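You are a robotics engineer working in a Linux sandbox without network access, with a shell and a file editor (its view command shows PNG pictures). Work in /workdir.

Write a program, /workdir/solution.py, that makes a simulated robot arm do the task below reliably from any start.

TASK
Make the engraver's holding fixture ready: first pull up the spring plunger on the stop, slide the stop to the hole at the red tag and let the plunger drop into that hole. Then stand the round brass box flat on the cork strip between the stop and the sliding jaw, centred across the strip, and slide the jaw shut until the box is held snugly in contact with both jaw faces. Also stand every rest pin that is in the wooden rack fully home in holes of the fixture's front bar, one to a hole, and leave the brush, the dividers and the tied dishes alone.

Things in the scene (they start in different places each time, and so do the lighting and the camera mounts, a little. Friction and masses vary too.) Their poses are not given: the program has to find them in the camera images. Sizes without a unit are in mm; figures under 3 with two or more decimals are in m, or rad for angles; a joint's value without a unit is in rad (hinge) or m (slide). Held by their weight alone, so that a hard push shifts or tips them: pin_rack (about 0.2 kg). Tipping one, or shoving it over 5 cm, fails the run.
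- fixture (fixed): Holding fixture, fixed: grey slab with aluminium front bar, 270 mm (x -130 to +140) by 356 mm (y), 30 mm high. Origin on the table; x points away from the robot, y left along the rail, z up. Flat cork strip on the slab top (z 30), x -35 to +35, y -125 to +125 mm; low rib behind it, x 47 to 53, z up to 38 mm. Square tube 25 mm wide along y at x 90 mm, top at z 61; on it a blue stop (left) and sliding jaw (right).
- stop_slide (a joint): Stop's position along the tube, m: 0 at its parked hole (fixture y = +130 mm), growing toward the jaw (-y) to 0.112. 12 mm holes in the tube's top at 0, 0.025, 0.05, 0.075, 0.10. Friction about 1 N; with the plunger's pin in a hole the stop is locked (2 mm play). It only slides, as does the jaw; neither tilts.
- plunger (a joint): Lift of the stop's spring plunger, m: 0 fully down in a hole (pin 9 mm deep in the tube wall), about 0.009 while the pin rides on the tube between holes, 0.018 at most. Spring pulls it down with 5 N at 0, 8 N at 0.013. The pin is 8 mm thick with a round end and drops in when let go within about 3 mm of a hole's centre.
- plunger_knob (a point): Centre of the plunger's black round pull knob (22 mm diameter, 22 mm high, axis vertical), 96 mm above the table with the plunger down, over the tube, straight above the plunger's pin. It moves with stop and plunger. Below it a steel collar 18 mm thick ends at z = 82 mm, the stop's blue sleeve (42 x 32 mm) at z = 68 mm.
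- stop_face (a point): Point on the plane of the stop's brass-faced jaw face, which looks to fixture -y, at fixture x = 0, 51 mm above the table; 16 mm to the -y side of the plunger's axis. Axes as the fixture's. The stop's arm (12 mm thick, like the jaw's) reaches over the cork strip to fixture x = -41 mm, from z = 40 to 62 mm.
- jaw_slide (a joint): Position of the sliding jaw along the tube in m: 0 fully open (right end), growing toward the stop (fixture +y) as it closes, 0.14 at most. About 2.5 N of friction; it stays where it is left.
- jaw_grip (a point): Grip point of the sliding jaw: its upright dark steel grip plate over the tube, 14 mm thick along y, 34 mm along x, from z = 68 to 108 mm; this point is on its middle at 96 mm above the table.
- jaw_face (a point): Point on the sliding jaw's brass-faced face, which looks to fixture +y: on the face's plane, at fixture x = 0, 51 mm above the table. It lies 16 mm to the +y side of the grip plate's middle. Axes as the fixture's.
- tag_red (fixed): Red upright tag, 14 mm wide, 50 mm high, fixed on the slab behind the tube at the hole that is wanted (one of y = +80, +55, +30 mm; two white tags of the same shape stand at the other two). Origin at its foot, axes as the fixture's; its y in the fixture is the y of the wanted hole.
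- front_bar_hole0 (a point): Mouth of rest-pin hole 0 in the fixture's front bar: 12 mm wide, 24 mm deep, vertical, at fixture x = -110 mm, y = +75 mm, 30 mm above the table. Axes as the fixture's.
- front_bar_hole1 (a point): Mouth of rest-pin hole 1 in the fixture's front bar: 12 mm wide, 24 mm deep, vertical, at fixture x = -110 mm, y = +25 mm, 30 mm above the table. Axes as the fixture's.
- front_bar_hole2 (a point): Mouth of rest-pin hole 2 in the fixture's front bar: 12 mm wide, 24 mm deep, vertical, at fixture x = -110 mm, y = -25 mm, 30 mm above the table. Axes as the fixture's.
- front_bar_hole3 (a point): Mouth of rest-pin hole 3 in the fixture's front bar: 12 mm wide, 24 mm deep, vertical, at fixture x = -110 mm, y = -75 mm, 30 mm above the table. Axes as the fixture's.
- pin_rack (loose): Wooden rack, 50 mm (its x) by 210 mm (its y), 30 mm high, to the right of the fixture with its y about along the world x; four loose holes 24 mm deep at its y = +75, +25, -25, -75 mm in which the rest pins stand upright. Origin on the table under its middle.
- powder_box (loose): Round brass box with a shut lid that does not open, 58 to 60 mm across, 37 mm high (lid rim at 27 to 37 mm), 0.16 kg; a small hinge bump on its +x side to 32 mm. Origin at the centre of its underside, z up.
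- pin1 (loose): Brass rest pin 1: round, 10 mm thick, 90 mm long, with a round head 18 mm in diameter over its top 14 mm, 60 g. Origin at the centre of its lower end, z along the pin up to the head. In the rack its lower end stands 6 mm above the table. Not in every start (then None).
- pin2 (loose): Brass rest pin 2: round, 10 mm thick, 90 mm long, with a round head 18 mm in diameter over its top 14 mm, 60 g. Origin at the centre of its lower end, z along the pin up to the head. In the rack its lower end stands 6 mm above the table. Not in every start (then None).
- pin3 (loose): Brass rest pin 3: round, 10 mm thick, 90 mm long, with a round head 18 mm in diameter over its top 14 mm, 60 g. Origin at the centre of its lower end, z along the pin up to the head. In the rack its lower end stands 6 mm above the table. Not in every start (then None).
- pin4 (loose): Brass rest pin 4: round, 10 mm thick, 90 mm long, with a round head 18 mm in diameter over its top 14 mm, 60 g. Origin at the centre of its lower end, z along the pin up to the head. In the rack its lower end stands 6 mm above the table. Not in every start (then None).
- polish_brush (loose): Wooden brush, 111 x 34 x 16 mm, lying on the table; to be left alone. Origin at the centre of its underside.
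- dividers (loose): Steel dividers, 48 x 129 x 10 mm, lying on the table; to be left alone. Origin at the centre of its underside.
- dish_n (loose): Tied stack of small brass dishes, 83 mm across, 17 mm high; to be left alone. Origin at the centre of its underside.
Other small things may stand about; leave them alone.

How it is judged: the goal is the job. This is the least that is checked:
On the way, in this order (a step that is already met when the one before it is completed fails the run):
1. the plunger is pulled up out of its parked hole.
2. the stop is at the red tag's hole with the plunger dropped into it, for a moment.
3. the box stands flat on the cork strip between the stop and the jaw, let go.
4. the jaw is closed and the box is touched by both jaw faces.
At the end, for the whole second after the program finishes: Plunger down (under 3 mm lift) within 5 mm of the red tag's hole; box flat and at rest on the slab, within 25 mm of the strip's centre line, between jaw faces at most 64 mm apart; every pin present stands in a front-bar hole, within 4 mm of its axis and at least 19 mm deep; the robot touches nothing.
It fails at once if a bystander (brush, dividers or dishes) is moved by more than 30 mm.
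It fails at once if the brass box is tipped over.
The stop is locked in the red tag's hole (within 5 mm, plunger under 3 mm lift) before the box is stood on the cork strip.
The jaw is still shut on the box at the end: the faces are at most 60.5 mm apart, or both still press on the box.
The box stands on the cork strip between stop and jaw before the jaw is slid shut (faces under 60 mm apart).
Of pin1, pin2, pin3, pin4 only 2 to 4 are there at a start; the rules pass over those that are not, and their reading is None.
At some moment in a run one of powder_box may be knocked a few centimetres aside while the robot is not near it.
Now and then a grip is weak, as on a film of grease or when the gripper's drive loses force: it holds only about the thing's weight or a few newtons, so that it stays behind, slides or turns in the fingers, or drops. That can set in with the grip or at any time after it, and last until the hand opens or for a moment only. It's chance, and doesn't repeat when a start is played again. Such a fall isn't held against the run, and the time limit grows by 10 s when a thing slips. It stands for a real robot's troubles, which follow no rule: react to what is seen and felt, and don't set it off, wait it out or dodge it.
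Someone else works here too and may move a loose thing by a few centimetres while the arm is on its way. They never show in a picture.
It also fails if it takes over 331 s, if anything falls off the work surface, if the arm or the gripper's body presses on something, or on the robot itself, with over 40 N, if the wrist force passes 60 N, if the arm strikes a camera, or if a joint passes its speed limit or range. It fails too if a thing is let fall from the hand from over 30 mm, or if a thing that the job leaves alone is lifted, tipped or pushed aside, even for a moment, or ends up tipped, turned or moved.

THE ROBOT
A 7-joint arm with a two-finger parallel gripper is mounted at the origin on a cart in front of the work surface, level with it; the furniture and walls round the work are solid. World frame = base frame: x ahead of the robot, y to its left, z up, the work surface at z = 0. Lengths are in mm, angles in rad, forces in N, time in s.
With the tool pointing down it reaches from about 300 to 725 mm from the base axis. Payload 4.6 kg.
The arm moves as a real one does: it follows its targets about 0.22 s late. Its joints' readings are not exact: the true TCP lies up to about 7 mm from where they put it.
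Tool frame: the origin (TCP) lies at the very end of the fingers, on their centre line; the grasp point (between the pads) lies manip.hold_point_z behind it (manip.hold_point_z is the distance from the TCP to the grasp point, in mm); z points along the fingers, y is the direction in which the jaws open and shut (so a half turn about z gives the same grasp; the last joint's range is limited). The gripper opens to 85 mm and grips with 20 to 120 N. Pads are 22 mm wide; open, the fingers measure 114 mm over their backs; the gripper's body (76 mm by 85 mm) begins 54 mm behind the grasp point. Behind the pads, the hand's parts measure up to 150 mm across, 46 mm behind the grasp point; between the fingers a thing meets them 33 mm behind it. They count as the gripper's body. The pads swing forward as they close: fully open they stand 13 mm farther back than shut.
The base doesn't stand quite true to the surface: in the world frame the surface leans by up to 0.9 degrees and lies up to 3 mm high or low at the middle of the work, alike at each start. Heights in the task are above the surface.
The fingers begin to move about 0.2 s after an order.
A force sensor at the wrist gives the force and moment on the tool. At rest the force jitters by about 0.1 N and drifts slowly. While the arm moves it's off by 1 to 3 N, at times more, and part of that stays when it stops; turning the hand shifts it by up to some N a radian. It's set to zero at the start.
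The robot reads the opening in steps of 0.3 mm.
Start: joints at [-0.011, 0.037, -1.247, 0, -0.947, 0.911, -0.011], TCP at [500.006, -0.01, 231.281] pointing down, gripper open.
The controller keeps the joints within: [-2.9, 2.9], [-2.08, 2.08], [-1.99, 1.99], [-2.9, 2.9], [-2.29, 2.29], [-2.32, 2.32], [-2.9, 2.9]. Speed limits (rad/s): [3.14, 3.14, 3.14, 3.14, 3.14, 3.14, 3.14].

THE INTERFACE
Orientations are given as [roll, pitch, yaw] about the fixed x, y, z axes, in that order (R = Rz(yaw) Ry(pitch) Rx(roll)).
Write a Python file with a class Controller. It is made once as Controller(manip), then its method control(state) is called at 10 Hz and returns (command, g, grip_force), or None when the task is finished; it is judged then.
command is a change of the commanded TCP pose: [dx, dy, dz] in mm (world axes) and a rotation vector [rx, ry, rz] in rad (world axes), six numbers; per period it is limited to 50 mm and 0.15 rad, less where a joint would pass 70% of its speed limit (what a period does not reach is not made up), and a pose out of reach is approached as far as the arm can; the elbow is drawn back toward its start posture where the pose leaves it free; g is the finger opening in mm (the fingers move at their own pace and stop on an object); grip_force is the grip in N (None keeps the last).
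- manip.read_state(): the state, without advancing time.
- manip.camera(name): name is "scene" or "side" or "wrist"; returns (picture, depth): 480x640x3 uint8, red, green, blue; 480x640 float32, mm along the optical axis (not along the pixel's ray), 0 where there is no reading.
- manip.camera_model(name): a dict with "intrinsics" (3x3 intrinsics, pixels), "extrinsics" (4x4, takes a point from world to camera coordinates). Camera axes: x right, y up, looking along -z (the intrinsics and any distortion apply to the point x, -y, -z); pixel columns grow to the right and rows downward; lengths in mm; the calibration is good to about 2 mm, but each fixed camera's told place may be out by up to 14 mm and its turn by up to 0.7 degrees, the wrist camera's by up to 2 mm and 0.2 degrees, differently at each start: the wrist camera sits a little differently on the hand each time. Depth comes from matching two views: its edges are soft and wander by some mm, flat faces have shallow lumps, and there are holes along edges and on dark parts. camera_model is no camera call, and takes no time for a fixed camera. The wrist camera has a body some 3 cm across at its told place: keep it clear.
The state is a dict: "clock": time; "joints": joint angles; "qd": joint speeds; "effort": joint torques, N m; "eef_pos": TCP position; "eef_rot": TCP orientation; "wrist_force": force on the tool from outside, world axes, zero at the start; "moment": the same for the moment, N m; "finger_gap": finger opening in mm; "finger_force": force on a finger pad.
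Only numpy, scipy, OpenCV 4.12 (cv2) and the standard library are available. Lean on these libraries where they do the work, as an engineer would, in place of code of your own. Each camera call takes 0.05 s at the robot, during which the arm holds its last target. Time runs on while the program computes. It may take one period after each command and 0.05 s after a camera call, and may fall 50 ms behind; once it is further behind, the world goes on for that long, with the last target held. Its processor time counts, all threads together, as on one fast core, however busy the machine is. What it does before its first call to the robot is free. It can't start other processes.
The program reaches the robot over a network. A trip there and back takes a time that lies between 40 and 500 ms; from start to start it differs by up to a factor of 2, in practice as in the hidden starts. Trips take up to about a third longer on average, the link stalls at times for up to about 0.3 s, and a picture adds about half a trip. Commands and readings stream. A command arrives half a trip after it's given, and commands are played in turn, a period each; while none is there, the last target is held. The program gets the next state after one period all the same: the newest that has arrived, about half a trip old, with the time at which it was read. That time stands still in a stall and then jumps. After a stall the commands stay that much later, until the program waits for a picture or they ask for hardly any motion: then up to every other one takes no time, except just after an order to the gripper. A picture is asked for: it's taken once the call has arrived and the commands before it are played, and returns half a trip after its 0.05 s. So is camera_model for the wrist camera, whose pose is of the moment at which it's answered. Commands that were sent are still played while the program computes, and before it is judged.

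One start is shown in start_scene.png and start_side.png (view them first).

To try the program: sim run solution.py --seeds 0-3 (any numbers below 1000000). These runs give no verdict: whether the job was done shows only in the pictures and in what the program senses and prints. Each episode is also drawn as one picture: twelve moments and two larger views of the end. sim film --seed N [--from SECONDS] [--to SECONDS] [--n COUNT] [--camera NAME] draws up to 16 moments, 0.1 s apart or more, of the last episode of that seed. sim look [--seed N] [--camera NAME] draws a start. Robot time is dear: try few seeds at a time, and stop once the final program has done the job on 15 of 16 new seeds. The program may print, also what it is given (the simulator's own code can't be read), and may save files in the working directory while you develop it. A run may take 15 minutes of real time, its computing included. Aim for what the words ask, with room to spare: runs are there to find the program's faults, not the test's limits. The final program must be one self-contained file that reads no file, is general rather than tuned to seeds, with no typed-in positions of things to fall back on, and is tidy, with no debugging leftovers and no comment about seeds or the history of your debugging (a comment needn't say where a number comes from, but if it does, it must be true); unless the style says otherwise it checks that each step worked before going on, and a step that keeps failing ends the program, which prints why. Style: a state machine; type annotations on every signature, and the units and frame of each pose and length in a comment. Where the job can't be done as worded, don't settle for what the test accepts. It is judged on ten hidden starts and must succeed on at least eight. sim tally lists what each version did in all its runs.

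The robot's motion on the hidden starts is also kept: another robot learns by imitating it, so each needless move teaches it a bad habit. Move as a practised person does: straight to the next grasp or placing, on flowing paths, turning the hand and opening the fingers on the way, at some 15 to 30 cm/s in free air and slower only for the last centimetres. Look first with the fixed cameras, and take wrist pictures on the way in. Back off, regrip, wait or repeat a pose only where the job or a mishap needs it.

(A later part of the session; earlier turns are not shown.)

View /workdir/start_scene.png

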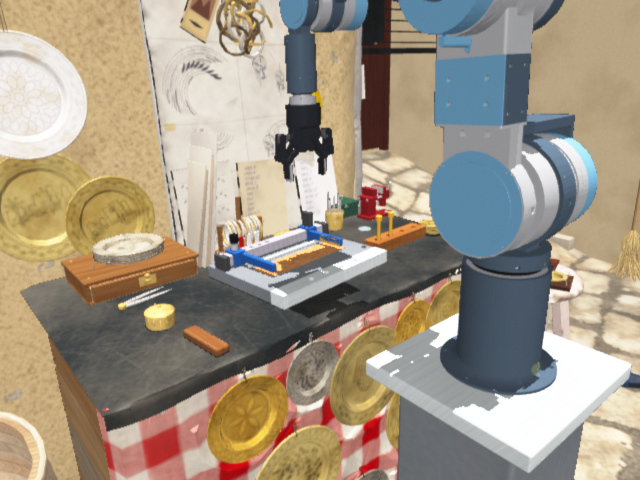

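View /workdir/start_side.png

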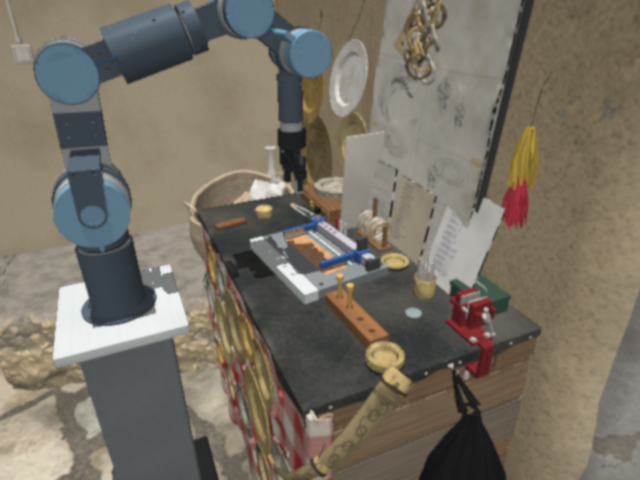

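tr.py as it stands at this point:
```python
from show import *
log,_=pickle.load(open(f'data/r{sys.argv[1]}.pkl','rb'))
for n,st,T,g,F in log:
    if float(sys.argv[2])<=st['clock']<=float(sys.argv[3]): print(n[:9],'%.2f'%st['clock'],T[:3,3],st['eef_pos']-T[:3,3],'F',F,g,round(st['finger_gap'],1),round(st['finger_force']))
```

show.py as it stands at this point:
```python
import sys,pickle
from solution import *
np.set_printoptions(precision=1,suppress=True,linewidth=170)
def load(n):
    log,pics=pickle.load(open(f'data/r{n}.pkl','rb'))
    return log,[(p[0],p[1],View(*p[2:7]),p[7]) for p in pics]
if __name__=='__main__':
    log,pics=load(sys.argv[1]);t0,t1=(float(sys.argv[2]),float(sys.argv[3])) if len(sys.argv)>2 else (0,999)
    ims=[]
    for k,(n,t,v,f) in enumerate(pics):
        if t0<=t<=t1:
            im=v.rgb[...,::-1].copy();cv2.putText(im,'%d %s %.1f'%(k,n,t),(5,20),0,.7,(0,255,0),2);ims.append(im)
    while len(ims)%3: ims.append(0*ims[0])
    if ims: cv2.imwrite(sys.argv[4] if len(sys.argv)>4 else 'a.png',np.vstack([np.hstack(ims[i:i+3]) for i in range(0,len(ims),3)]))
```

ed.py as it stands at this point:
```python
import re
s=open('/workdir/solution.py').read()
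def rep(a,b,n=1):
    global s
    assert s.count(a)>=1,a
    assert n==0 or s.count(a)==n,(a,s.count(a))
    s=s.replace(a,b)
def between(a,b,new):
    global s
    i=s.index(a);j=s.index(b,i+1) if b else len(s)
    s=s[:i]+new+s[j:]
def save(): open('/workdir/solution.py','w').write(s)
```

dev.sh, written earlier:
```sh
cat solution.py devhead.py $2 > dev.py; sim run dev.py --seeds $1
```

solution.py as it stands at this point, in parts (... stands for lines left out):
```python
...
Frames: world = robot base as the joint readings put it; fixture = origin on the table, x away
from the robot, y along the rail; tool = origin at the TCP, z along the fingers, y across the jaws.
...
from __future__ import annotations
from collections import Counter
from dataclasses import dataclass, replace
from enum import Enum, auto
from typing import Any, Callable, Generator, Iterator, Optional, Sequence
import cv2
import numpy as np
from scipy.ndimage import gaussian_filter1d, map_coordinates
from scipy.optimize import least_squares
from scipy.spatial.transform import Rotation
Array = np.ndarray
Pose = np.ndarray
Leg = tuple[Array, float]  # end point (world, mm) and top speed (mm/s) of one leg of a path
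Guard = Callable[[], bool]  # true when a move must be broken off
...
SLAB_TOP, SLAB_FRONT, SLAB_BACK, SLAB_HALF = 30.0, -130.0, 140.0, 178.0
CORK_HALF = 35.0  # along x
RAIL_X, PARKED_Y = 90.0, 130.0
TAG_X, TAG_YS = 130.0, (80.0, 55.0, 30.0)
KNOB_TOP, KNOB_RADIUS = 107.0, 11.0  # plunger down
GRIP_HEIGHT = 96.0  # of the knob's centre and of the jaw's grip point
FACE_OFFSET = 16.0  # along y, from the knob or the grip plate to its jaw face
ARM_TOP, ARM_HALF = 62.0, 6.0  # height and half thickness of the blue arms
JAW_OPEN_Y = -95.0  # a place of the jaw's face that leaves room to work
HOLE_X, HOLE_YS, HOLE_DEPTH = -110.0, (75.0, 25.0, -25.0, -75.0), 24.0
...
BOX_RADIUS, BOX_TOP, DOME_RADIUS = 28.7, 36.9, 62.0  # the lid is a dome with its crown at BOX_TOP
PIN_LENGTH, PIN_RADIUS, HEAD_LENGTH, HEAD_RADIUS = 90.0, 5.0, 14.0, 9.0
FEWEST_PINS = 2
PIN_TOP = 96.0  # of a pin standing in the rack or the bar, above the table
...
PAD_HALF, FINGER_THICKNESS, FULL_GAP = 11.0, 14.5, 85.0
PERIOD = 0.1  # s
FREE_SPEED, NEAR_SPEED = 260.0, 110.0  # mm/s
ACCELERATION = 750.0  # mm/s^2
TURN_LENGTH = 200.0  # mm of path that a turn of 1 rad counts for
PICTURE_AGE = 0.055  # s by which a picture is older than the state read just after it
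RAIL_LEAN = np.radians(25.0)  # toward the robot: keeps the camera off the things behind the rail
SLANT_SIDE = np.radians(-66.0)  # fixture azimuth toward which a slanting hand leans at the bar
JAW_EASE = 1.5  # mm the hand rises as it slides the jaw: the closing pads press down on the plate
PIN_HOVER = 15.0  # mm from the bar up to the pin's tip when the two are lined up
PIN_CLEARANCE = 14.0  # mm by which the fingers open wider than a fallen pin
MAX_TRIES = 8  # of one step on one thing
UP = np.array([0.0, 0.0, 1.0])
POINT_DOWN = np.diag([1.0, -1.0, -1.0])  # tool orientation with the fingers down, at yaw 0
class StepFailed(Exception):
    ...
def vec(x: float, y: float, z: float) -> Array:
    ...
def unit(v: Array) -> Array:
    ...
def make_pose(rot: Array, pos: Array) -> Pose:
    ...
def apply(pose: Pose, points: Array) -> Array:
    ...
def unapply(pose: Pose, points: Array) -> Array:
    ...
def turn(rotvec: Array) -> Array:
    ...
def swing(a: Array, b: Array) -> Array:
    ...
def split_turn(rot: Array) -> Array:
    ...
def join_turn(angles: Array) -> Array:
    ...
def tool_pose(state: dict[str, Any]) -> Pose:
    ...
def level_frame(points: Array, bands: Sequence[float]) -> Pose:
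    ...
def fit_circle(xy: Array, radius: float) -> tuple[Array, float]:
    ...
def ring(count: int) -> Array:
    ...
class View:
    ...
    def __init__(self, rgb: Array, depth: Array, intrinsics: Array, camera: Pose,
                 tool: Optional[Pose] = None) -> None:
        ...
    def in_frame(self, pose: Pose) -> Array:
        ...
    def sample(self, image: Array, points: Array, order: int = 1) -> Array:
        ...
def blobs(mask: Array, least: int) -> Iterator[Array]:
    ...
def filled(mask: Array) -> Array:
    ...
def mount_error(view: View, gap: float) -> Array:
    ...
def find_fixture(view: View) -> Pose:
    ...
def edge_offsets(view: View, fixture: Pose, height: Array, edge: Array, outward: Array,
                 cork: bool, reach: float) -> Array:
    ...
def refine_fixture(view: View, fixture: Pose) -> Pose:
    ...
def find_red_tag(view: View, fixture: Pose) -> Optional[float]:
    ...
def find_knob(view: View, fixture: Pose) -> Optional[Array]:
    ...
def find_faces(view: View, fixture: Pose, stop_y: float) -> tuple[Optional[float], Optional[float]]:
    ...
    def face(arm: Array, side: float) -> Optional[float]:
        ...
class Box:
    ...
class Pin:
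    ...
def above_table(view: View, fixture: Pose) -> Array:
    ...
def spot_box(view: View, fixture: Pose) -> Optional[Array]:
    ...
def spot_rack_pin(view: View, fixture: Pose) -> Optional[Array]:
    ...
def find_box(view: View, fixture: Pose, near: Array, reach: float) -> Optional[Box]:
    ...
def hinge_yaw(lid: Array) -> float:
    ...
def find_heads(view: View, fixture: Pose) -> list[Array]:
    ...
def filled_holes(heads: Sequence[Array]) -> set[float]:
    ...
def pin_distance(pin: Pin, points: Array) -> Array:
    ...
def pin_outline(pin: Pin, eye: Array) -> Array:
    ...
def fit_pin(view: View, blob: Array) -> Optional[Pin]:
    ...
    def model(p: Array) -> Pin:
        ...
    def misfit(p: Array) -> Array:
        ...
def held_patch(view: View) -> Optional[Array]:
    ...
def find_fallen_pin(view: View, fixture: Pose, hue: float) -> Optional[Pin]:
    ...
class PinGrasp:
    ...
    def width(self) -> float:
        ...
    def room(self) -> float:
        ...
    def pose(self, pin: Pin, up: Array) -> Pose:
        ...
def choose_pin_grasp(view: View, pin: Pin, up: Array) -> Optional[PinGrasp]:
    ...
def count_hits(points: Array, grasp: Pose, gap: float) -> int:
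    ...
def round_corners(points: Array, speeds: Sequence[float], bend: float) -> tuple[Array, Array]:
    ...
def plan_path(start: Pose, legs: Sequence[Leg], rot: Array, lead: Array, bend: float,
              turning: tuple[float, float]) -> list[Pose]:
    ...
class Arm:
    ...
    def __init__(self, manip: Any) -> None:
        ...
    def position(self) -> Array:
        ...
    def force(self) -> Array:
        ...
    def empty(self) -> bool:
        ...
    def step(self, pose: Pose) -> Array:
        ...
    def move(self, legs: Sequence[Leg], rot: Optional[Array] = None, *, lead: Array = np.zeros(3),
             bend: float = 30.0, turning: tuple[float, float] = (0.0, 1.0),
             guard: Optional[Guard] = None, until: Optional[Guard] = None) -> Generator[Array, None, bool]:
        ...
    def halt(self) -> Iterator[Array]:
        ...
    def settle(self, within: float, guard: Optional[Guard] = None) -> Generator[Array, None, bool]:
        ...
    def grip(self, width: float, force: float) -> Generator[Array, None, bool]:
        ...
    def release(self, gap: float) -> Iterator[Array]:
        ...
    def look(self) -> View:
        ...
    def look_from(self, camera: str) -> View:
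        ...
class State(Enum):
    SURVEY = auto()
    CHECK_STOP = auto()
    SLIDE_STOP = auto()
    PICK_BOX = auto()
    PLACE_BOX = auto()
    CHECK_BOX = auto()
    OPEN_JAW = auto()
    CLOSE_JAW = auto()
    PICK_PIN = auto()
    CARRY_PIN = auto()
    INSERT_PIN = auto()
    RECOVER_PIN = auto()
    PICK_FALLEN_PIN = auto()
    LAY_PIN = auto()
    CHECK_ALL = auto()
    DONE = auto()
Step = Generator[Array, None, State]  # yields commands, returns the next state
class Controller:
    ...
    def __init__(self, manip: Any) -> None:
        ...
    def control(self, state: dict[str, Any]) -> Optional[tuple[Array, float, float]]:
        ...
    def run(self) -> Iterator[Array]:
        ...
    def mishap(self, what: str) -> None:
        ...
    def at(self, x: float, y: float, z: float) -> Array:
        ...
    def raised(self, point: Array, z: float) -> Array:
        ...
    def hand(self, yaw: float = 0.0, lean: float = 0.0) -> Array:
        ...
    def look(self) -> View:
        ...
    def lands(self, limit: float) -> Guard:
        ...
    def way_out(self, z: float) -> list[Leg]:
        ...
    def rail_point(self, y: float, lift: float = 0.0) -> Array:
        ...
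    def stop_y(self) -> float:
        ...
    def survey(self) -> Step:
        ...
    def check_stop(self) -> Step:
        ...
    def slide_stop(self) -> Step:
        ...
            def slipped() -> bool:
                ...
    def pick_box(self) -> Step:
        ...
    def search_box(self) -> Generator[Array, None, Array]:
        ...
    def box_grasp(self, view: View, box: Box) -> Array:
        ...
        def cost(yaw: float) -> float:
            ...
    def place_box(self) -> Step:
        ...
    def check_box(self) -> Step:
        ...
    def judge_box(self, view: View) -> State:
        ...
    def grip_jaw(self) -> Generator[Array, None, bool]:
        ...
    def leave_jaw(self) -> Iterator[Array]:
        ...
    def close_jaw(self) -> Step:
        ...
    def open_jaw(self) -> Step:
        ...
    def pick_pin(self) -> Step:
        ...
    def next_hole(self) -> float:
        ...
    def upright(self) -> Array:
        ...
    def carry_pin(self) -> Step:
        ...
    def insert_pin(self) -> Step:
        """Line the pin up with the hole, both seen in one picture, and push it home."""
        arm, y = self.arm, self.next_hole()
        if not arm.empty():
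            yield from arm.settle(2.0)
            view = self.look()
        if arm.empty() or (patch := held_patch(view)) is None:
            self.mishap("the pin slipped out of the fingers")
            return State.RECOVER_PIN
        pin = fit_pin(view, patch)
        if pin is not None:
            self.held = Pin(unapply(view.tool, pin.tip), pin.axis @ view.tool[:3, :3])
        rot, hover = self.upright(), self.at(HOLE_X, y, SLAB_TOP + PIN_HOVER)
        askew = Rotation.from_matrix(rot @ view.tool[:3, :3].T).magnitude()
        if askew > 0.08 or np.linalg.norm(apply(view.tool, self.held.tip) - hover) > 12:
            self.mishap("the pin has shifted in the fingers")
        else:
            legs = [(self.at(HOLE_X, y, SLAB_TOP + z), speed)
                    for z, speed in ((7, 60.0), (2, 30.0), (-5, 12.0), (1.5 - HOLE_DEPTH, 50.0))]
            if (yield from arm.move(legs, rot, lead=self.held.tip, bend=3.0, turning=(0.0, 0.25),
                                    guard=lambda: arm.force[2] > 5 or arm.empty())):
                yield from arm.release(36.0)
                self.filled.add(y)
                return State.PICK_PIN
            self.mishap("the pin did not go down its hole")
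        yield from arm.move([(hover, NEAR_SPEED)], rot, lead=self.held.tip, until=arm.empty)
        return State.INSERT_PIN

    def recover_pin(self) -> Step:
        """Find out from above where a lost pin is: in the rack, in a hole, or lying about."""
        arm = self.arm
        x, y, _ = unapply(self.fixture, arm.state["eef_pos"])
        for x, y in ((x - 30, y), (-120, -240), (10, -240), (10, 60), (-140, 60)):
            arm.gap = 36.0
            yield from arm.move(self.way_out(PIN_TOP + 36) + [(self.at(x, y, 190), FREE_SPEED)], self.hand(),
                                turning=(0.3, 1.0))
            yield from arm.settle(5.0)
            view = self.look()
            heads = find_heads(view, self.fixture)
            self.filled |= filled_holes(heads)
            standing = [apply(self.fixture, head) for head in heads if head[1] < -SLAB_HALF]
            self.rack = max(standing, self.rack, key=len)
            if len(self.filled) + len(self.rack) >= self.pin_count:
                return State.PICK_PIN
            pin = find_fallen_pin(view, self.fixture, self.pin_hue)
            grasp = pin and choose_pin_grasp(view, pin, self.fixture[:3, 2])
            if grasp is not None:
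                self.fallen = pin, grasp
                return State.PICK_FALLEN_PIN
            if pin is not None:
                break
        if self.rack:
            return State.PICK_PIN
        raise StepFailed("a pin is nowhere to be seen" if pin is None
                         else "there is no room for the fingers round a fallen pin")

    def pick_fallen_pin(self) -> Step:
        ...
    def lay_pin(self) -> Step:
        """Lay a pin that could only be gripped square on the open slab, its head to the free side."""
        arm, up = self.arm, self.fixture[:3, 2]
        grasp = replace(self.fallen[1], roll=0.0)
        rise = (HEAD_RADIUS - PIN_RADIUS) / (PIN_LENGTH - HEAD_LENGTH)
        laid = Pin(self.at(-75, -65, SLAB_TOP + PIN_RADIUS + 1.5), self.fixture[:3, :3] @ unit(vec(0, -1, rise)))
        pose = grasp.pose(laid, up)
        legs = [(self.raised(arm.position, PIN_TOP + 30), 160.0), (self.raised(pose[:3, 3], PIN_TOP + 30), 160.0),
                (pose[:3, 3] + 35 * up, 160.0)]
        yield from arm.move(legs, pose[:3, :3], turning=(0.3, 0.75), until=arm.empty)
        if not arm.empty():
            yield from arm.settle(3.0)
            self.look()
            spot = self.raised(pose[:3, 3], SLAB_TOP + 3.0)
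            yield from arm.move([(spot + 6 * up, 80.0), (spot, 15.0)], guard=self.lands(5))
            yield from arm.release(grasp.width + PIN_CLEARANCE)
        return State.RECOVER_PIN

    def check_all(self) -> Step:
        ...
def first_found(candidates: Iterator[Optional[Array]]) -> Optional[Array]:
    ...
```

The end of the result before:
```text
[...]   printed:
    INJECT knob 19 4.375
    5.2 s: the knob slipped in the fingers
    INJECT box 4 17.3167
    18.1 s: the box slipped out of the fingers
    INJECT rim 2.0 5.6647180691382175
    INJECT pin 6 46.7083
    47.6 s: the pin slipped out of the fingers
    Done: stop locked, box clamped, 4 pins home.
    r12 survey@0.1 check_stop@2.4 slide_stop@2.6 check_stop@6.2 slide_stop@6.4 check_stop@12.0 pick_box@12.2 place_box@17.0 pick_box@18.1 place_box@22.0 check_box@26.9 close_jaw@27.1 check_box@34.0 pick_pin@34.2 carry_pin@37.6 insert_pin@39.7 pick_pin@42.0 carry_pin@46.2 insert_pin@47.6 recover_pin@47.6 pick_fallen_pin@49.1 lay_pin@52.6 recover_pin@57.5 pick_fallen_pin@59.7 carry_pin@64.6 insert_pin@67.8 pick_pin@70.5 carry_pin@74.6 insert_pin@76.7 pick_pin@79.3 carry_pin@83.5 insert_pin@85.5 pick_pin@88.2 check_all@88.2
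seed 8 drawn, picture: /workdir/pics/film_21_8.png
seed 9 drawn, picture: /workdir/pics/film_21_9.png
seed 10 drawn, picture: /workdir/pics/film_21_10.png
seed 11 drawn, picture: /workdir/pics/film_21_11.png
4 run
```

```bash
cd /workdir; python3 tr.py 13 47.4 50.3; echo; python3 tr.py 11 41.6 43.2; echo;  python3 tr.py 13 40.4 41.8; echo; python3 tr.py 10 43 44; python3 - <<'E'
from show import *
for r in range(2,14):
    log,_=pickle.load(open(f'data/r{r}.pkl','rb'));d={}
    for n,st,T,g,F in log: d[n]=max(d.get(n,0),round(float(np.linalg.norm(st['wrist_force']))))
    Q=np.array([l[1]['joints'] for l in log]);print(r,{k:v for k,v in d.items() if v>10},(np.abs(Q).max(0)/[2.9,2.08,1.99,2.9,2.29,2.32,2.9]*100).round())
E
python3 show.py 12 48 69 a.png; sim film --seed 11 --from 49 --to 71 --n 16 --camera side
```

View /workdir/a.png

```text
pick_pin 47.48 [ 507.9 -332.9   86.5] [-0.4  0.3 30.2] F [0.6 0.3 0.8] 36.0 36.0 0
pick_pin 47.58 [ 508.1 -332.9   79.4] [-0.4  0.2 29.7] F [ 0.3 -0.   0.9] 36.0 36.0 0
pick_pin 47.68 [ 508.2 -332.9   76.3] [-0.3  0.1 25.6] F [-0.6  0.4  0.9] 36.0 36.0 0
pick_pin 47.78 [ 508.2 -332.9   76.3] [-0.2 -0.  18.4] F [0.7 0.3 0.3] 4.0 36.0 0
pick_pin 47.88 [ 508.2 -332.9   76.3] [-0.1 -0.1 11.3] F [0. 0. 0.] 4.0 36.0 0
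pick_pin 47.98 [ 508.2 -332.9   76.3] [-0.1 -0.1  5.6] F [0. 0. 0.] 4.0 36.0 0
pick_pin 48.08 [ 508.2 -332.9   76.3] [-0.  -0.1  2.5] F [0. 0. 0.] 4.0 36.0 0
pick_pin 48.18 [ 508.2 -332.9   76.3] [ 0.1 -0.2  1.3] F [ 0.5 -0.3 -0. ] 4.0 22.7 0
carry_pin 48.28 [ 508.1 -332.9   80. ] [ 0.4 -0.4 -2.6] F [ 0.3 -0.1  5.3] 4.0 16.8 23
carry_pin 48.38 [ 507.8 -332.8   90.8] [  0.8  -0.6 -13.4] F [ 0.4 -0.3  2. ] 4.0 16.8 23
carry_pin 48.48 [ 507.5 -332.8  106.3] [  1.1  -0.6 -29.3] F [ 0.3 -0.4  0.7] 4.0 17.6 7
carry_pin 48.58 [ 507.1 -332.4  121.9] [  1.4  -0.9 -44.8] F [ 0.2 -0.5 -0.7] 4.0 17.6 5
carry_pin 48.68 [ 505.3 -326.1  135.6] [  2.3  -6.6 -53.8] F [ 0.5  0.1 -1.6] 4.0 17.6 5
carry_pin 48.78 [ 502.  -312.   140.1] [  5.8 -20.8 -47.7] F [ 0.  -0.5 -1.1] 4.0 17.6 3
carry_pin 48.88 [ 498.  -294.3  139.2] [  9.8 -38.5 -33.1] F [ 0.1 -0.7 -0.5] 4.0 13.1 0
recover_p 48.97 [ 497.1 -295.8  141.6] [ 10.2 -35.3 -23.6] F [ 0.8 -0.4 -0.3] 36.0 4.0 0
recover_p 49.08 [ 494.3 -300.2  148.5] [ 11.4 -23.  -17.2] F [ 1.  -1.2  0.9] 36.0 4.0 0
recover_p 49.17 [ 489.7 -307.7  160.2] [ 13.1  -4.  -23.4] F [ 0.4 -0.1  0.4] 36.0 4.0 0
recover_p 49.28 [ 483.8 -317.4  175.3] [ 16.1  15.7 -35.5] F [0.6 0.3 0.1] 36.0 4.0 0
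recover_p 49.38 [ 479.2 -324.8  187. ] [ 18.8  25.2 -43.5] F [ 0.5 -0.1 -0.1] 36.0 17.4 0
recover_p 49.48 [ 476.4 -329.3  193.9] [ 18.1  27.8 -44.7] F [ 0.3  0.6 -0.6] 36.0 31.0 0
recover_p 49.58 [ 475.5 -330.8  196.3] [ 14.3  22.3 -35.2] F [ 0.6 -0.3 -0.5] 36.0 36.0 0
recover_p 49.68 [ 475.5 -330.8  196.3] [  9.6  14.4 -22.8] F [-0.1 -0.2 -0. ] 36.0 36.0 0
recover_p 49.77 [ 475.5 -330.8  196.3] [  6.1   8.6 -14. ] F [ 0.2 -1.2  0.2] 36.0 36.0 0
recover_p 49.88 [ 475.5 -330.8  196.3] [ 2.7  3.2 -5.5] F [ 0.  -0.4  0.2] 36.0 36.0 0
pick_pin 49.98 [ 476.8 -330.9  193.8] [-0.1  1.1  0.6] F [0. 0. 0.] 36.0 36.0 0
pick_pin 50.27 [ 480.7 -331.   186.4] [-5.   0.3  9.9] F [-0.3 -0.  -0. ] 36.0 36.0 0

insert_pi 41.60 [428.9 110.2  96.3] [-0.   0.3  6.1] F [-0.2 -0.3  0.3] 4.0 16.8 23
insert_pi 41.71 [429.  110.2  95.2] [0.1 0.1 5.3] F [-0.   0.2  0.2] 4.0 16.8 23
insert_pi 41.79 [429.  110.2  94. ] [0.1 0.  5.4] F [-0.4  0.2  0.2] 4.0 16.8 23
insert_pi 41.90 [429.  110.2  92.6] [0.3 0.  5.7] F [-0.5 -0.   4.8] 4.0 16.8 23
insert_pi 42.00 [430.2 110.4  98.1] [0. 0. 0.] F [-0.5 -0.1 18.4] 4.0 16.8 24
insert_pi 42.09 [430.2 110.4  98.1] [ 0.8  0.2 -0.2] F [-0.8 -0.1 29.9] 4.0 16.8 25
insert_pi 42.19 [430.2 110.4  98.1] [ 1.9  0.4 -0.4] F [-0.8  0.  40.6] 4.0 16.8 26
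insert_pi 42.31 [430.2 110.4  98.1] [ 2.2  0.6 -0.3] F [-0.8  1.3 25.4] 4.0 16.8 25
insert_pi 42.39 [429.8 110.4 101.4] [ 2.   0.5 -3.4] F [-1.1  1.2 14.9] 4.0 16.8 24
insert_pi 42.50 [429.  110.3 109.7] [  2.6   0.5 -11.6] F [-0.7  0.6  8.4] 4.0 16.8 23
insert_pi 42.58 [428.6 110.3 113.1] [  2.8   0.5 -14.9] F [-0.9  0.8  6. ] 4.0 16.8 23
insert_pi 42.70 [428.6 110.3 113.1] [  2.    0.2 -14.3] F [ 0.4 -0.2 -0.2] 4.0 16.8 23
insert_pi 42.77 [428.6 110.3 113.1] [  1.4   0.1 -12.2] F [-0.4  0.  -0. ] 4.0 16.8 23
insert_pi 42.77 [428.6 110.3 113.1] [  1.4   0.1 -12.2] F [-0.4  0.  -0. ] 4.0 16.8 23
insert_pi 43.00 [428.6 110.3 113.1] [ 0.7 -0.1 -2.2] F [-0.1  0.   0.2] 4.0 16.8 23
insert_pi 43.10 [429.2 112.3 110.4] [-0.1 -2.1  1.9] F [0. 0. 0.] 4.0 16.8 23

insert_pi 40.50 [429.6 110.8  95.7] [-0.2 -0.1  5.5] F [0.  0.  0.5] 4.0 16.8 23
insert_pi 40.60 [429.6 110.8  94.6] [-0.  -0.1  5.2] F [ 0.   0.2 -0.3] 4.0 16.8 23
insert_pi 40.70 [429.6 110.8  93.3] [ 0.1 -0.   5.2] F [-0.2 -0.1  4.9] 4.0 16.8 23
insert_pi 40.79 [430.4 110.9  98.1] [0. 0. 0.] F [-0.8 -0.1 15.6] 4.0 16.8 24
insert_pi 40.90 [430.4 110.9  98.1] [ 0.7  0.1 -0.5] F [-1.4 -1.  25.7] 4.0 16.8 25
insert_pi 40.99 [430.4 110.9  98.1] [ 1.2  0.2 -1. ] F [-0.1 -0.5  2.2] 4.0 16.8 22
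insert_pi 41.10 [430.4 110.9  98.1] [ 0.2 -0.1 -2.3] F [-0.8 -0.5  0.2] 4.0 16.8 23
insert_pi 41.20 [430.1 110.9 101.5] [ 0.3 -0.1 -5. ] F [-0.6 -0.5 -0.1] 4.0 16.8 23
insert_pi 41.29 [429.4 110.9 110.1] [  1.   -0.1 -12.8] F [-0.5 -0.5  0. ] 4.0 16.8 23
insert_pi 41.40 [429.1 110.9 113.5] [  1.3  -0.1 -15.7] F [-0.8 -0.4  0.4] 4.0 16.8 23
insert_pi 41.49 [429.1 110.9 113.5] [  1.2  -0.1 -14.4] F [ 0.2  0.1 -0.6] 4.0 16.8 23
insert_pi 41.60 [429.1 110.9 113.5] [ 1.  -0.2 -9.6] F [ 0.1 -0.3  0.2] 4.0 16.8 23
insert_pi 41.69 [429.1 110.9 113.5] [ 0.8 -0.3 -5. ] F [ 0.5 -0.3 -0.2] 4.0 16.8 23
insert_pi 41.80 [428.4 110.  110.4] [1.4 0.6 1.4] F [0. 0. 0.] 4.0 16.8 23

insert_pi 43.08 [459.3  72.   94.3] [ 0.1 -0.3  6.1] F [-0.2 -0.   0.2] 4.0 16.8 22
insert_pi 43.19 [459.3  72.   93.2] [ 0.1 -0.2  5.6] F [-0.  -0.  -0.1] 4.0 16.8 22
insert_pi 43.29 [459.3  72.   91.8] [ 0.2 -0.1  5.9] F [ 0.1 -0.   0.3] 4.0 16.8 22
insert_pi 43.39 [459.4  72.   87.3] [ 0.2 -0.   9.4] F [-0.2 -0.6  0.8] 4.0 16.8 22
insert_pi 43.48 [459.5  72.   82.6] [ 0.1  0.  13.1] F [ 0.4 -0.4  0.1] 4.0 16.8 22
insert_pi 43.59 [459.6  72.   77.9] [-0.   0.  16.2] F [ 0.  -0.6  0.6] 4.0 16.8 22
insert_pi 43.68 [459.7  71.9  74.9] [-0.   0.  17.5] F [ 0.2 -0.9  0.5] 4.0 16.8 22
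insert_pi 43.76 [459.7  71.9  74.9] [ 0.   0.  15.1] F [ 0.6 -1.   0.6] 36.0 16.8 22
insert_pi 43.88 [459.7  71.9  74.9] [ 0.   0.1 10.1] F [ 0.1 -0.7  0.3] 36.0 16.8 22
insert_pi 43.97 [459.7  71.9  74.9] [0.1 0.1 6.5] F [ 0.2 -0.9  0.4] 36.0 16.8 22
2 {'slide_stop': 16, 'place_box': 23, 'close_jaw': 27} [24. 27. 87.  5. 43. 42. 56.]
3 {'slide_stop': 17, 'place_box': 23, 'close_jaw': 30} [24. 34. 89.  5. 45. 42. 54.]
4 {'slide_stop': 18, 'place_box': 24, 'close_jaw': 28} [23. 29. 87.  5. 44. 44. 53.]
5 {'slide_stop': 18, 'place_box': 24, 'close_jaw': 31} [25. 27. 86.  6. 44. 42. 57.]
6 {'slide_stop': 18, 'place_box': 23, 'close_jaw': 28} [23. 28. 99. 24. 48. 53. 67.]
7 {'slide_stop': 17, 'place_box': 28, 'close_jaw': 29, 'open_jaw': 40} [21. 29. 86.  6. 43. 39. 59.]
8 {'slide_stop': 15, 'place_box': 22, 'close_jaw': 30} [23. 33. 94. 23. 48. 56. 68.]
9 {'slide_stop': 15, 'place_box': 23, 'close_jaw': 29} [24. 32. 94. 24. 46. 54. 62.]
10 {'slide_stop': 14, 'place_box': 23, 'close_jaw': 31} [23. 36. 94. 24. 44. 60. 53.]
11 {'slide_stop': 16, 'place_box': 23, 'close_jaw': 26, 'insert_pin': 40} [23. 28. 88.  5. 45. 43. 53.]
12 {'slide_stop': 18, 'place_box': 23, 'close_jaw': 29} [30. 30. 88. 20. 45. 53. 80.]
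13 {'slide_stop': 18, 'place_box': 24, 'close_jaw': 28, 'insert_pin': 25} [25. 28. 90.  6. 45. 43. 54.]
picture: /workdir/pics/part_0_11.png
```

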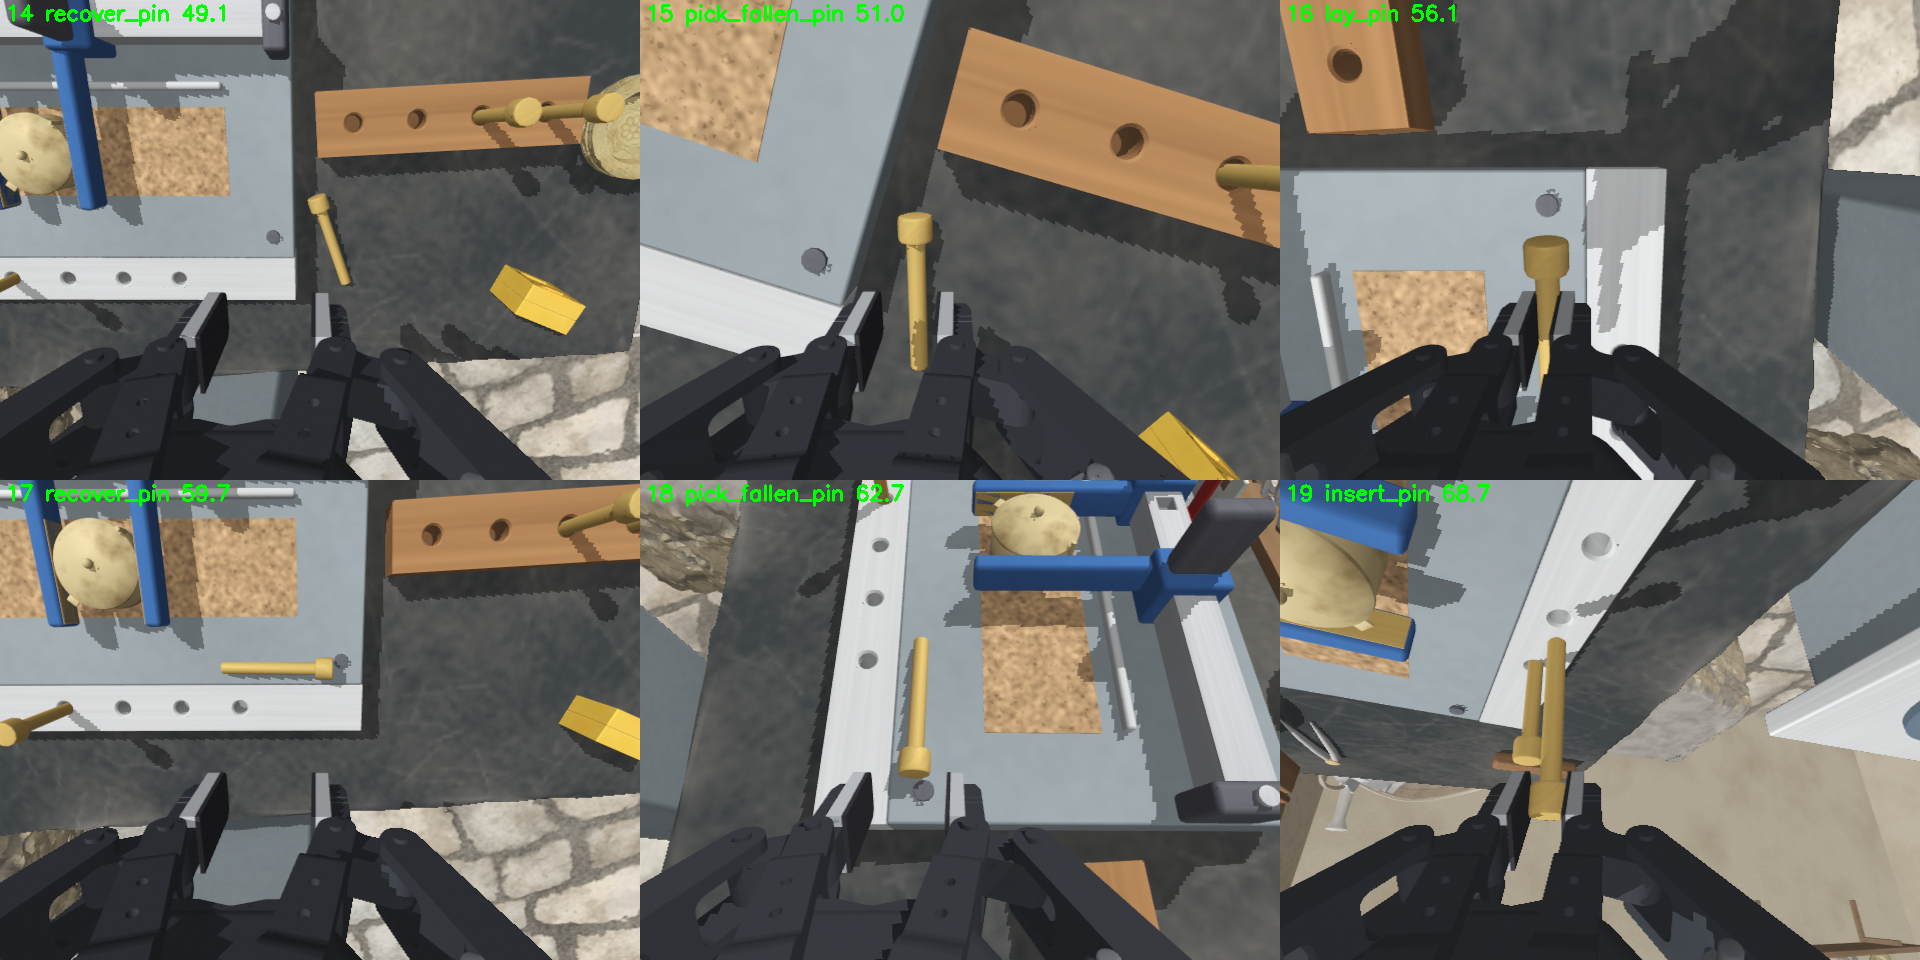

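```bash
cd /workdir; python3 tr.py 7 26 28.6|cut -c1-120; python3 tr.py 13 29.4 32 | cut -c1-120; python3 - <<'E'
from show import *
for r in range(2,14):
    log,_=pickle.load(open(f'data/r{r}.pkl','rb'))
    l=min(log,key=lambda l:l[1]['joints'][2]);print(r,l[0],l[1]['eef_pos'],round(l[1]['joints'][2],2),[(l[0],round(l[1]['clock'],1),round(l[1]['finger_force'])) for a,l in zip(log,log[1:]) if 0.5<l[1]['finger_force']<12 and 0.5<a[1]['finger_force']<12 and a[1]['clock']<l[1]['clock']])
E
cat > e3.py <<'E'
from ed import *
rep("self.at(-75, -65,","self.at(-75, -55,")
rep("((7, 60.0), (2, 30.0), (-5, 12.0),","((7, 60.0), (1.5, 30.0), (-6.5, 11.0),")
rep("((x - 30, y), (-120, -240), (10, -240), (10, 60), (-140, 60))","((max(x - 30, HOLE_X), y), (HOLE_X, -240), (10, -240), (10, 60), (HOLE_X, 60))")
save()
E
python3 e3.py; cat > h_box.py <<'E'

_rng=np.random.default_rng()
_H=dict(last='',k=0,n=Counter(),y=float(_rng.uniform(20,150)),t=None)
def _hook(s,r):
    H=_H
    if s.name!=H['last']: H['n'][s.name]+=1
    H['last']=s.name;H['k']+=1
    if s.name=='place_box' and H['t'] is None and unapply(s.fixture,s.arm.position)[1]<H['y']+s.stop_y-30:
        H['t']=H['k'];print('INJECT box',H['y'],s.stop_y,s.arm.state['clock'])
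    if H['t'] and H['k']<H['t']+2: return r[0],62.0,r[2]
    if s.name=='pick_pin': s.commands=iter(())
    return r
Controller.hook=_hook
E
sh dev.sh 12-15 h_box.py
```

```text
open_jaw 26.09 [649.5  17.4  92.5] [0.1 0.1 5.8] F [0. 0. 0.] 0.0 37.9 0
open_jaw 26.19 [649.5  17.4  92.5] [0.1 0.1 2.6] F [0. 0. 0.] 0.0 37.9 0
open_jaw 26.28 [649.5  17.4  92.5] [0.2 0.  1.4] F [-0.3  0.1  0.2] 0.0 25.9 0
open_jaw 26.39 [649.5  13.7  92.5] [0.3 3.4 0.9] F [-12.9  -1.6  18.8] 0.0 13.6 29
open_jaw 26.49 [649.5   6.7  92.6] [ 0.4 10.3  0.9] F [-13.7  -1.4  17.9] 0.0 13.6 29
open_jaw 26.59 [649.4  -0.3  92.6] [ 0.4 17.2  0.8] F [-16.    0.1  19.6] 0.0 13.6 29
open_jaw 26.69 [649.4  -7.2  92.7] [ 0.4 22.8  0.8] F [-18.8   3.5  22.2] 0.0 13.6 30
open_jaw 26.79 [649.4 -14.2  92.8] [ 0.4 26.2  0.7] F [-20.3   3.6  22.8] 0.0 13.6 30
open_jaw 26.89 [649.3 -21.2  92.8] [ 0.4 27.8  0.7] F [-20.8   3.3  24.3] 0.0 13.6 30
open_jaw 26.99 [649.3 -28.2  92.9] [ 0.3 28.4  0.6] F [-21.8   3.4  23.8] 0.0 13.6 31
open_jaw 27.09 [649.2 -35.2  92.9] [ 0.3 28.6  0.6] F [-21.7   3.   24.9] 0.0 13.6 31
open_jaw 27.19 [649.2 -42.2  93. ] [ 0.2 28.6  0.5] F [-23.8   2.9  27.7] 0.0 13.6 31
open_jaw 27.29 [649.2 -49.2  93.1] [ 0.1 28.6  0.5] F [-23.9   3.3  30.5] 0.0 13.6 32
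open_jaw 27.38 [649.1 -56.2  93.1] [ 0.  29.2  0.5] F [-20.1   3.1  25.3] 0.0 13.6 31
open_jaw 27.49 [649.1 -63.2  93.2] [-0.1 28.6  0.4] F [-20.9   3.7  25. ] 0.0 13.6 31
open_jaw 27.59 [649.  -70.1  93.2] [-0.1 28.6  0.4] F [-21.    3.1  25.2] 0.0 13.6 31
open_jaw 27.69 [649.  -77.1  93.3] [-0.2 28.6  0.3] F [-21.6   3.1  25.8] 0.0 13.6 31
open_jaw 27.78 [649.  -84.1  93.4] [-0.3 29.2  0.3] F [-22.6   3.5  26.4] 0.0 13.6 31
open_jaw 27.86 [648.9 -87.8  93.4] [-0.3 27.6  0.3] F [-22.7   3.3  26.7] 0.0 13.6 31
open_jaw 27.99 [648.9 -87.8  93.4] [-0.5 18.3  0.3] F [-23.7   3.2  26.3] 36.0 13.6 31
open_jaw 28.09 [648.9 -87.8  93.4] [-0.6 11.6  0.3] F [-25.1   3.4  27.6] 36.0 13.6 31
open_jaw 28.19 [648.9 -87.8  93.4] [-0.7  5.9  0.3] F [-25.5   2.9  27.5] 36.0 13.6 31
open_jaw 28.29 [648.9 -87.8  93.4] [-0.8  2.3  0.4] F [-24.6   3.6  27.5] 36.0 13.6 31
open_jaw 28.39 [648.9 -87.8  97. ] [-0.2  0.5 -3.8] F [0.2 0.  0.4] 36.0 25.6 0
open_jaw 28.49 [648.7 -87.7 108. ] [ -0.1  -0.  -15.1] F [-0.1  0.2  0.3] 36.0 35.8 0
open_jaw 28.58 [648.4 -87.5 124.1] [  0.5  -0.3 -31. ] F [-0.2  0.2 -0. ] 36.0 36.0 0
close_jaw 29.47 [631.6 -77.1  92.3] [-0.3  0.3 17.5] F [ 1.3 -2.9  0.6] 0.0 37.9 0
close_jaw 29.57 [631.6 -77.1  92.3] [-0.1  0.2 10.5] F [0. 0. 0.] 0.0 37.9 0
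close_jaw 29.66 [631.6 -77.1  92.3] [0.  0.1 5.4] F [0. 0. 0.] 0.0 37.9 0
close_jaw 29.77 [631.6 -77.1  92.3] [0.1 0.  2.3] F [-0.1  0.1 -0.2] 0.0 35.5 0
close_jaw 29.87 [631.6 -77.1  92.3] [ 0.2 -0.   1.2] F [-0.4 -0.  -0.2] 0.0 21.1 0
close_jaw 29.97 [631.6 -73.4  92.3] [ 0.4 -3.8  1. ] F [-11.7   1.4  15.6] 0.0 13.6 25
close_jaw 30.06 [631.5 -64.8  92.5] [  0.4 -12.5   0.8] F [-13.6   1.5  16.8] 0.0 13.6 25
close_jaw 30.17 [631.5 -56.   92.7] [  0.5 -21.3   0.6] F [-17.2   0.9  21.6] 0.0 13.6 26
close_jaw 30.27 [631.5 -47.1  92.9] [  0.5 -28.7   0.4] F [-14.6  -3.1  19.6] 0.0 13.6 26
close_jaw 30.37 [631.4 -38.3  93.1] [  0.5 -32.9   0.2] F [-12.   -3.1  15.5] 0.0 13.6 25
close_jaw 30.47 [631.4 -30.4  93.3] [  0.6 -33.9  -0. ] F [-12.3  -3.1  13.1] 0.0 13.6 25
close_jaw 30.56 [631.4 -28.2  93.4] [  0.7 -28.7  -0.1] F [-9.6 -3.5  9.6] 0.0 13.6 24
close_jaw 30.66 [631.4 -27.3  93.3] [  0.7 -21.1  -0.1] F [-5.2 -2.5  4.7] 0.0 13.6 23
close_jaw 30.76 [631.4 -26.4  93.3] [  0.7 -13.8  -0.1] F [-1.  -2.3  0.9] 0.0 13.6 22
close_jaw 30.87 [631.4 -25.6  93.3] [ 0.7 -8.2 -0.1] F [ 4.7 -2.7 -5.5] 0.0 13.6 21
close_jaw 30.97 [631.4 -24.7  93.3] [ 0.7 -5.6 -0. ] F [ 7.7 -2.4 -8.4] 0.0 13.6 20
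close_jaw 31.06 [631.4 -23.8  93.3] [ 0.7 -4.6 -0. ] F [ 9.3 -2.2 -9.6] 0.0 13.6 20
close_jaw 31.17 [631.4 -22.9  93.3] [ 0.7 -4.1 -0. ] F [ 10.6  -4.1 -10.5] 0.0 13.6 20
close_jaw 31.27 [631.4 -22.   93.3] [ 0.7 -4.1 -0. ] F [ 12.1  -4.  -11.1] 0.0 13.6 20
close_jaw 31.37 [631.3 -21.1  93.3] [ 0.7 -4.  -0. ] F [ 13.2  -4.6 -11.3] 0.0 13.6 20
close_jaw 31.47 [631.3 -20.3  93.3] [ 0.7 -4.2 -0. ] F [ 12.8  -7.3 -11.2] 0.0 13.6 20
close_jaw 31.57 [631.3 -20.3  93.3] [ 0.7 -3.8 -0. ] F [ 12.5 -10.3 -11.6] 36.0 13.6 20
close_jaw 31.66 [631.3 -20.3  93.3] [ 0.7 -3.4 -0. ] F [ 12.5 -12.9 -11.8] 36.0 13.6 20
close_jaw 31.77 [631.3 -20.3  93.3] [ 0.7 -3.  -0. ] F [ 12.5 -16.1 -11.7] 36.0 13.6 20
close_jaw 31.86 [631.3 -20.3  93.3] [ 0.7 -2.8 -0. ] F [  7.  -11.   -6.8] 36.0 14.2 5
close_jaw 31.97 [631.3 -20.2  96.9] [ 0.7 -1.  -3.4] F [0.2 0.1 0.1] 36.0 29.4 0
2 check_all [449.6  30.4  76.3] -1.73 []
3 check_all [432.4 -13.4  76.4] -1.77 []
4 pick_pin [441.7 -40.9  77.3] -1.74 []
5 pick_pin [454.6   3.6  76. ] -1.72 []
6 carry_pin [469.  -46.3  41.6] -1.96 []
7 pick_pin [446.8 100.1  77.5] -1.7 []
8 carry_pin [433.6  12.3  38.7] -1.87 []
9 carry_pin [469.5 -11.8  42.1] -1.88 []
10 carry_pin [ 488.2 -253.2   42. ] -1.87 []
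11 check_all [438.1  16.2  76.5] -1.75 []
12 pick_pin [438.6 -37.1  77.2] -1.75 []
13 pick_pin [427.7   8.4  76.4] -1.79 [('slide_stop', 6.6, 1), ('carry_pin', 48.6, 5), ('carry_pin', 48.7, 5), ('carry_pin', 48.8, 3)]
seed 12: ran (33.22 s, 0.08 s of it while the program computed)
  peaks (forces smoothed over 0.04 s; joint_speed as a share of its limit): {'wrist_N': 44.06, 'joint_speed': 0.35}; upsets: ['powder_box knocked at 25.4 s']
  printed:
    INJECT box 83.71073975746128 64.0 14.725
    15.9 s: the box slipped out of the fingers
    r17 survey@0.1 check_stop@2.5 slide_stop@2.7 check_stop@8.3 pick_box@8.6 place_box@13.3 pick_box@15.9 place_box@19.6 check_box@23.3 close_jaw@23.6 check_box@31.4 pick_pin@31.7
seed 13: ran (23.3 s, 0.09 s of it while the program computed)
  peaks (forces smoothed over 0.04 s; joint_speed as a share of its limit): {'wrist_N': 24.08, 'joint_speed': 0.38}; upsets: ['powder_box was moved 32 mm at 9.0 s']
  printed:
    INJECT box 52.97525914382884 64.0 14.1
    15.5 s: the box slipped out of the fingers
    16.5 s: the box is not where it was last seen
    Gave up in PICK_BOX: the box is nowhere to be seen with its lid up
    r14 survey@0.1 check_stop@2.4 slide_stop@2.6 check_stop@7.7 pick_box@8.0 place_box@12.5 pick_box@15.5 pick_box@16.5
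seed 14: ran (23.62 s, 0.36 s of it while the program computed)
  peaks (forces smoothed over 0.04 s; joint_speed as a share of its limit): {'wrist_N': 21.92, 'joint_speed': 0.38}; upsets: ['powder_box knocked at 21.6 s']
  printed:
    INJECT box 28.868911436527995 39.0 14.6333
    15.6 s: the box slipped out of the fingers
    16.8 s: the box is not where it was last seen
    Gave up in PICK_BOX: the box is nowhere to be seen with its lid up
    r15 survey@0.1 check_stop@2.4 slide_stop@2.6 check_stop@8.2 pick_box@8.4 place_box@12.9 pick_box@15.6 pick_box@16.8
seed 15: ran (23.3 s, 0.09 s of it while the program computed)
  peaks (forces smoothed over 0.04 s; joint_speed as a share of its limit): {'wrist_N': 24.32, 'joint_speed': 0.39}
  printed:
    INJECT box 73.70435662662481 39.0 14.9083
    16.0 s: the box slipped out of the fingers
    17.0 s: the box is not where it was last seen
    Gave up in PICK_BOX: the box is nowhere to be seen with its lid up
    r16 survey@0.1 check_stop@2.4 slide_stop@2.5 check_stop@8.6 pick_box@8.8 place_box@13.5 pick_box@16.0 pick_box@17.0
seed 12 drawn, picture: /workdir/pics/film_25_12.png
seed 13 drawn, picture: /workdir/pics/film_25_13.png
seed 14 drawn, picture: /workdir/pics/film_25_14.png
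seed 15 drawn, picture: /workdir/pics/film_25_15.png
4 run
```

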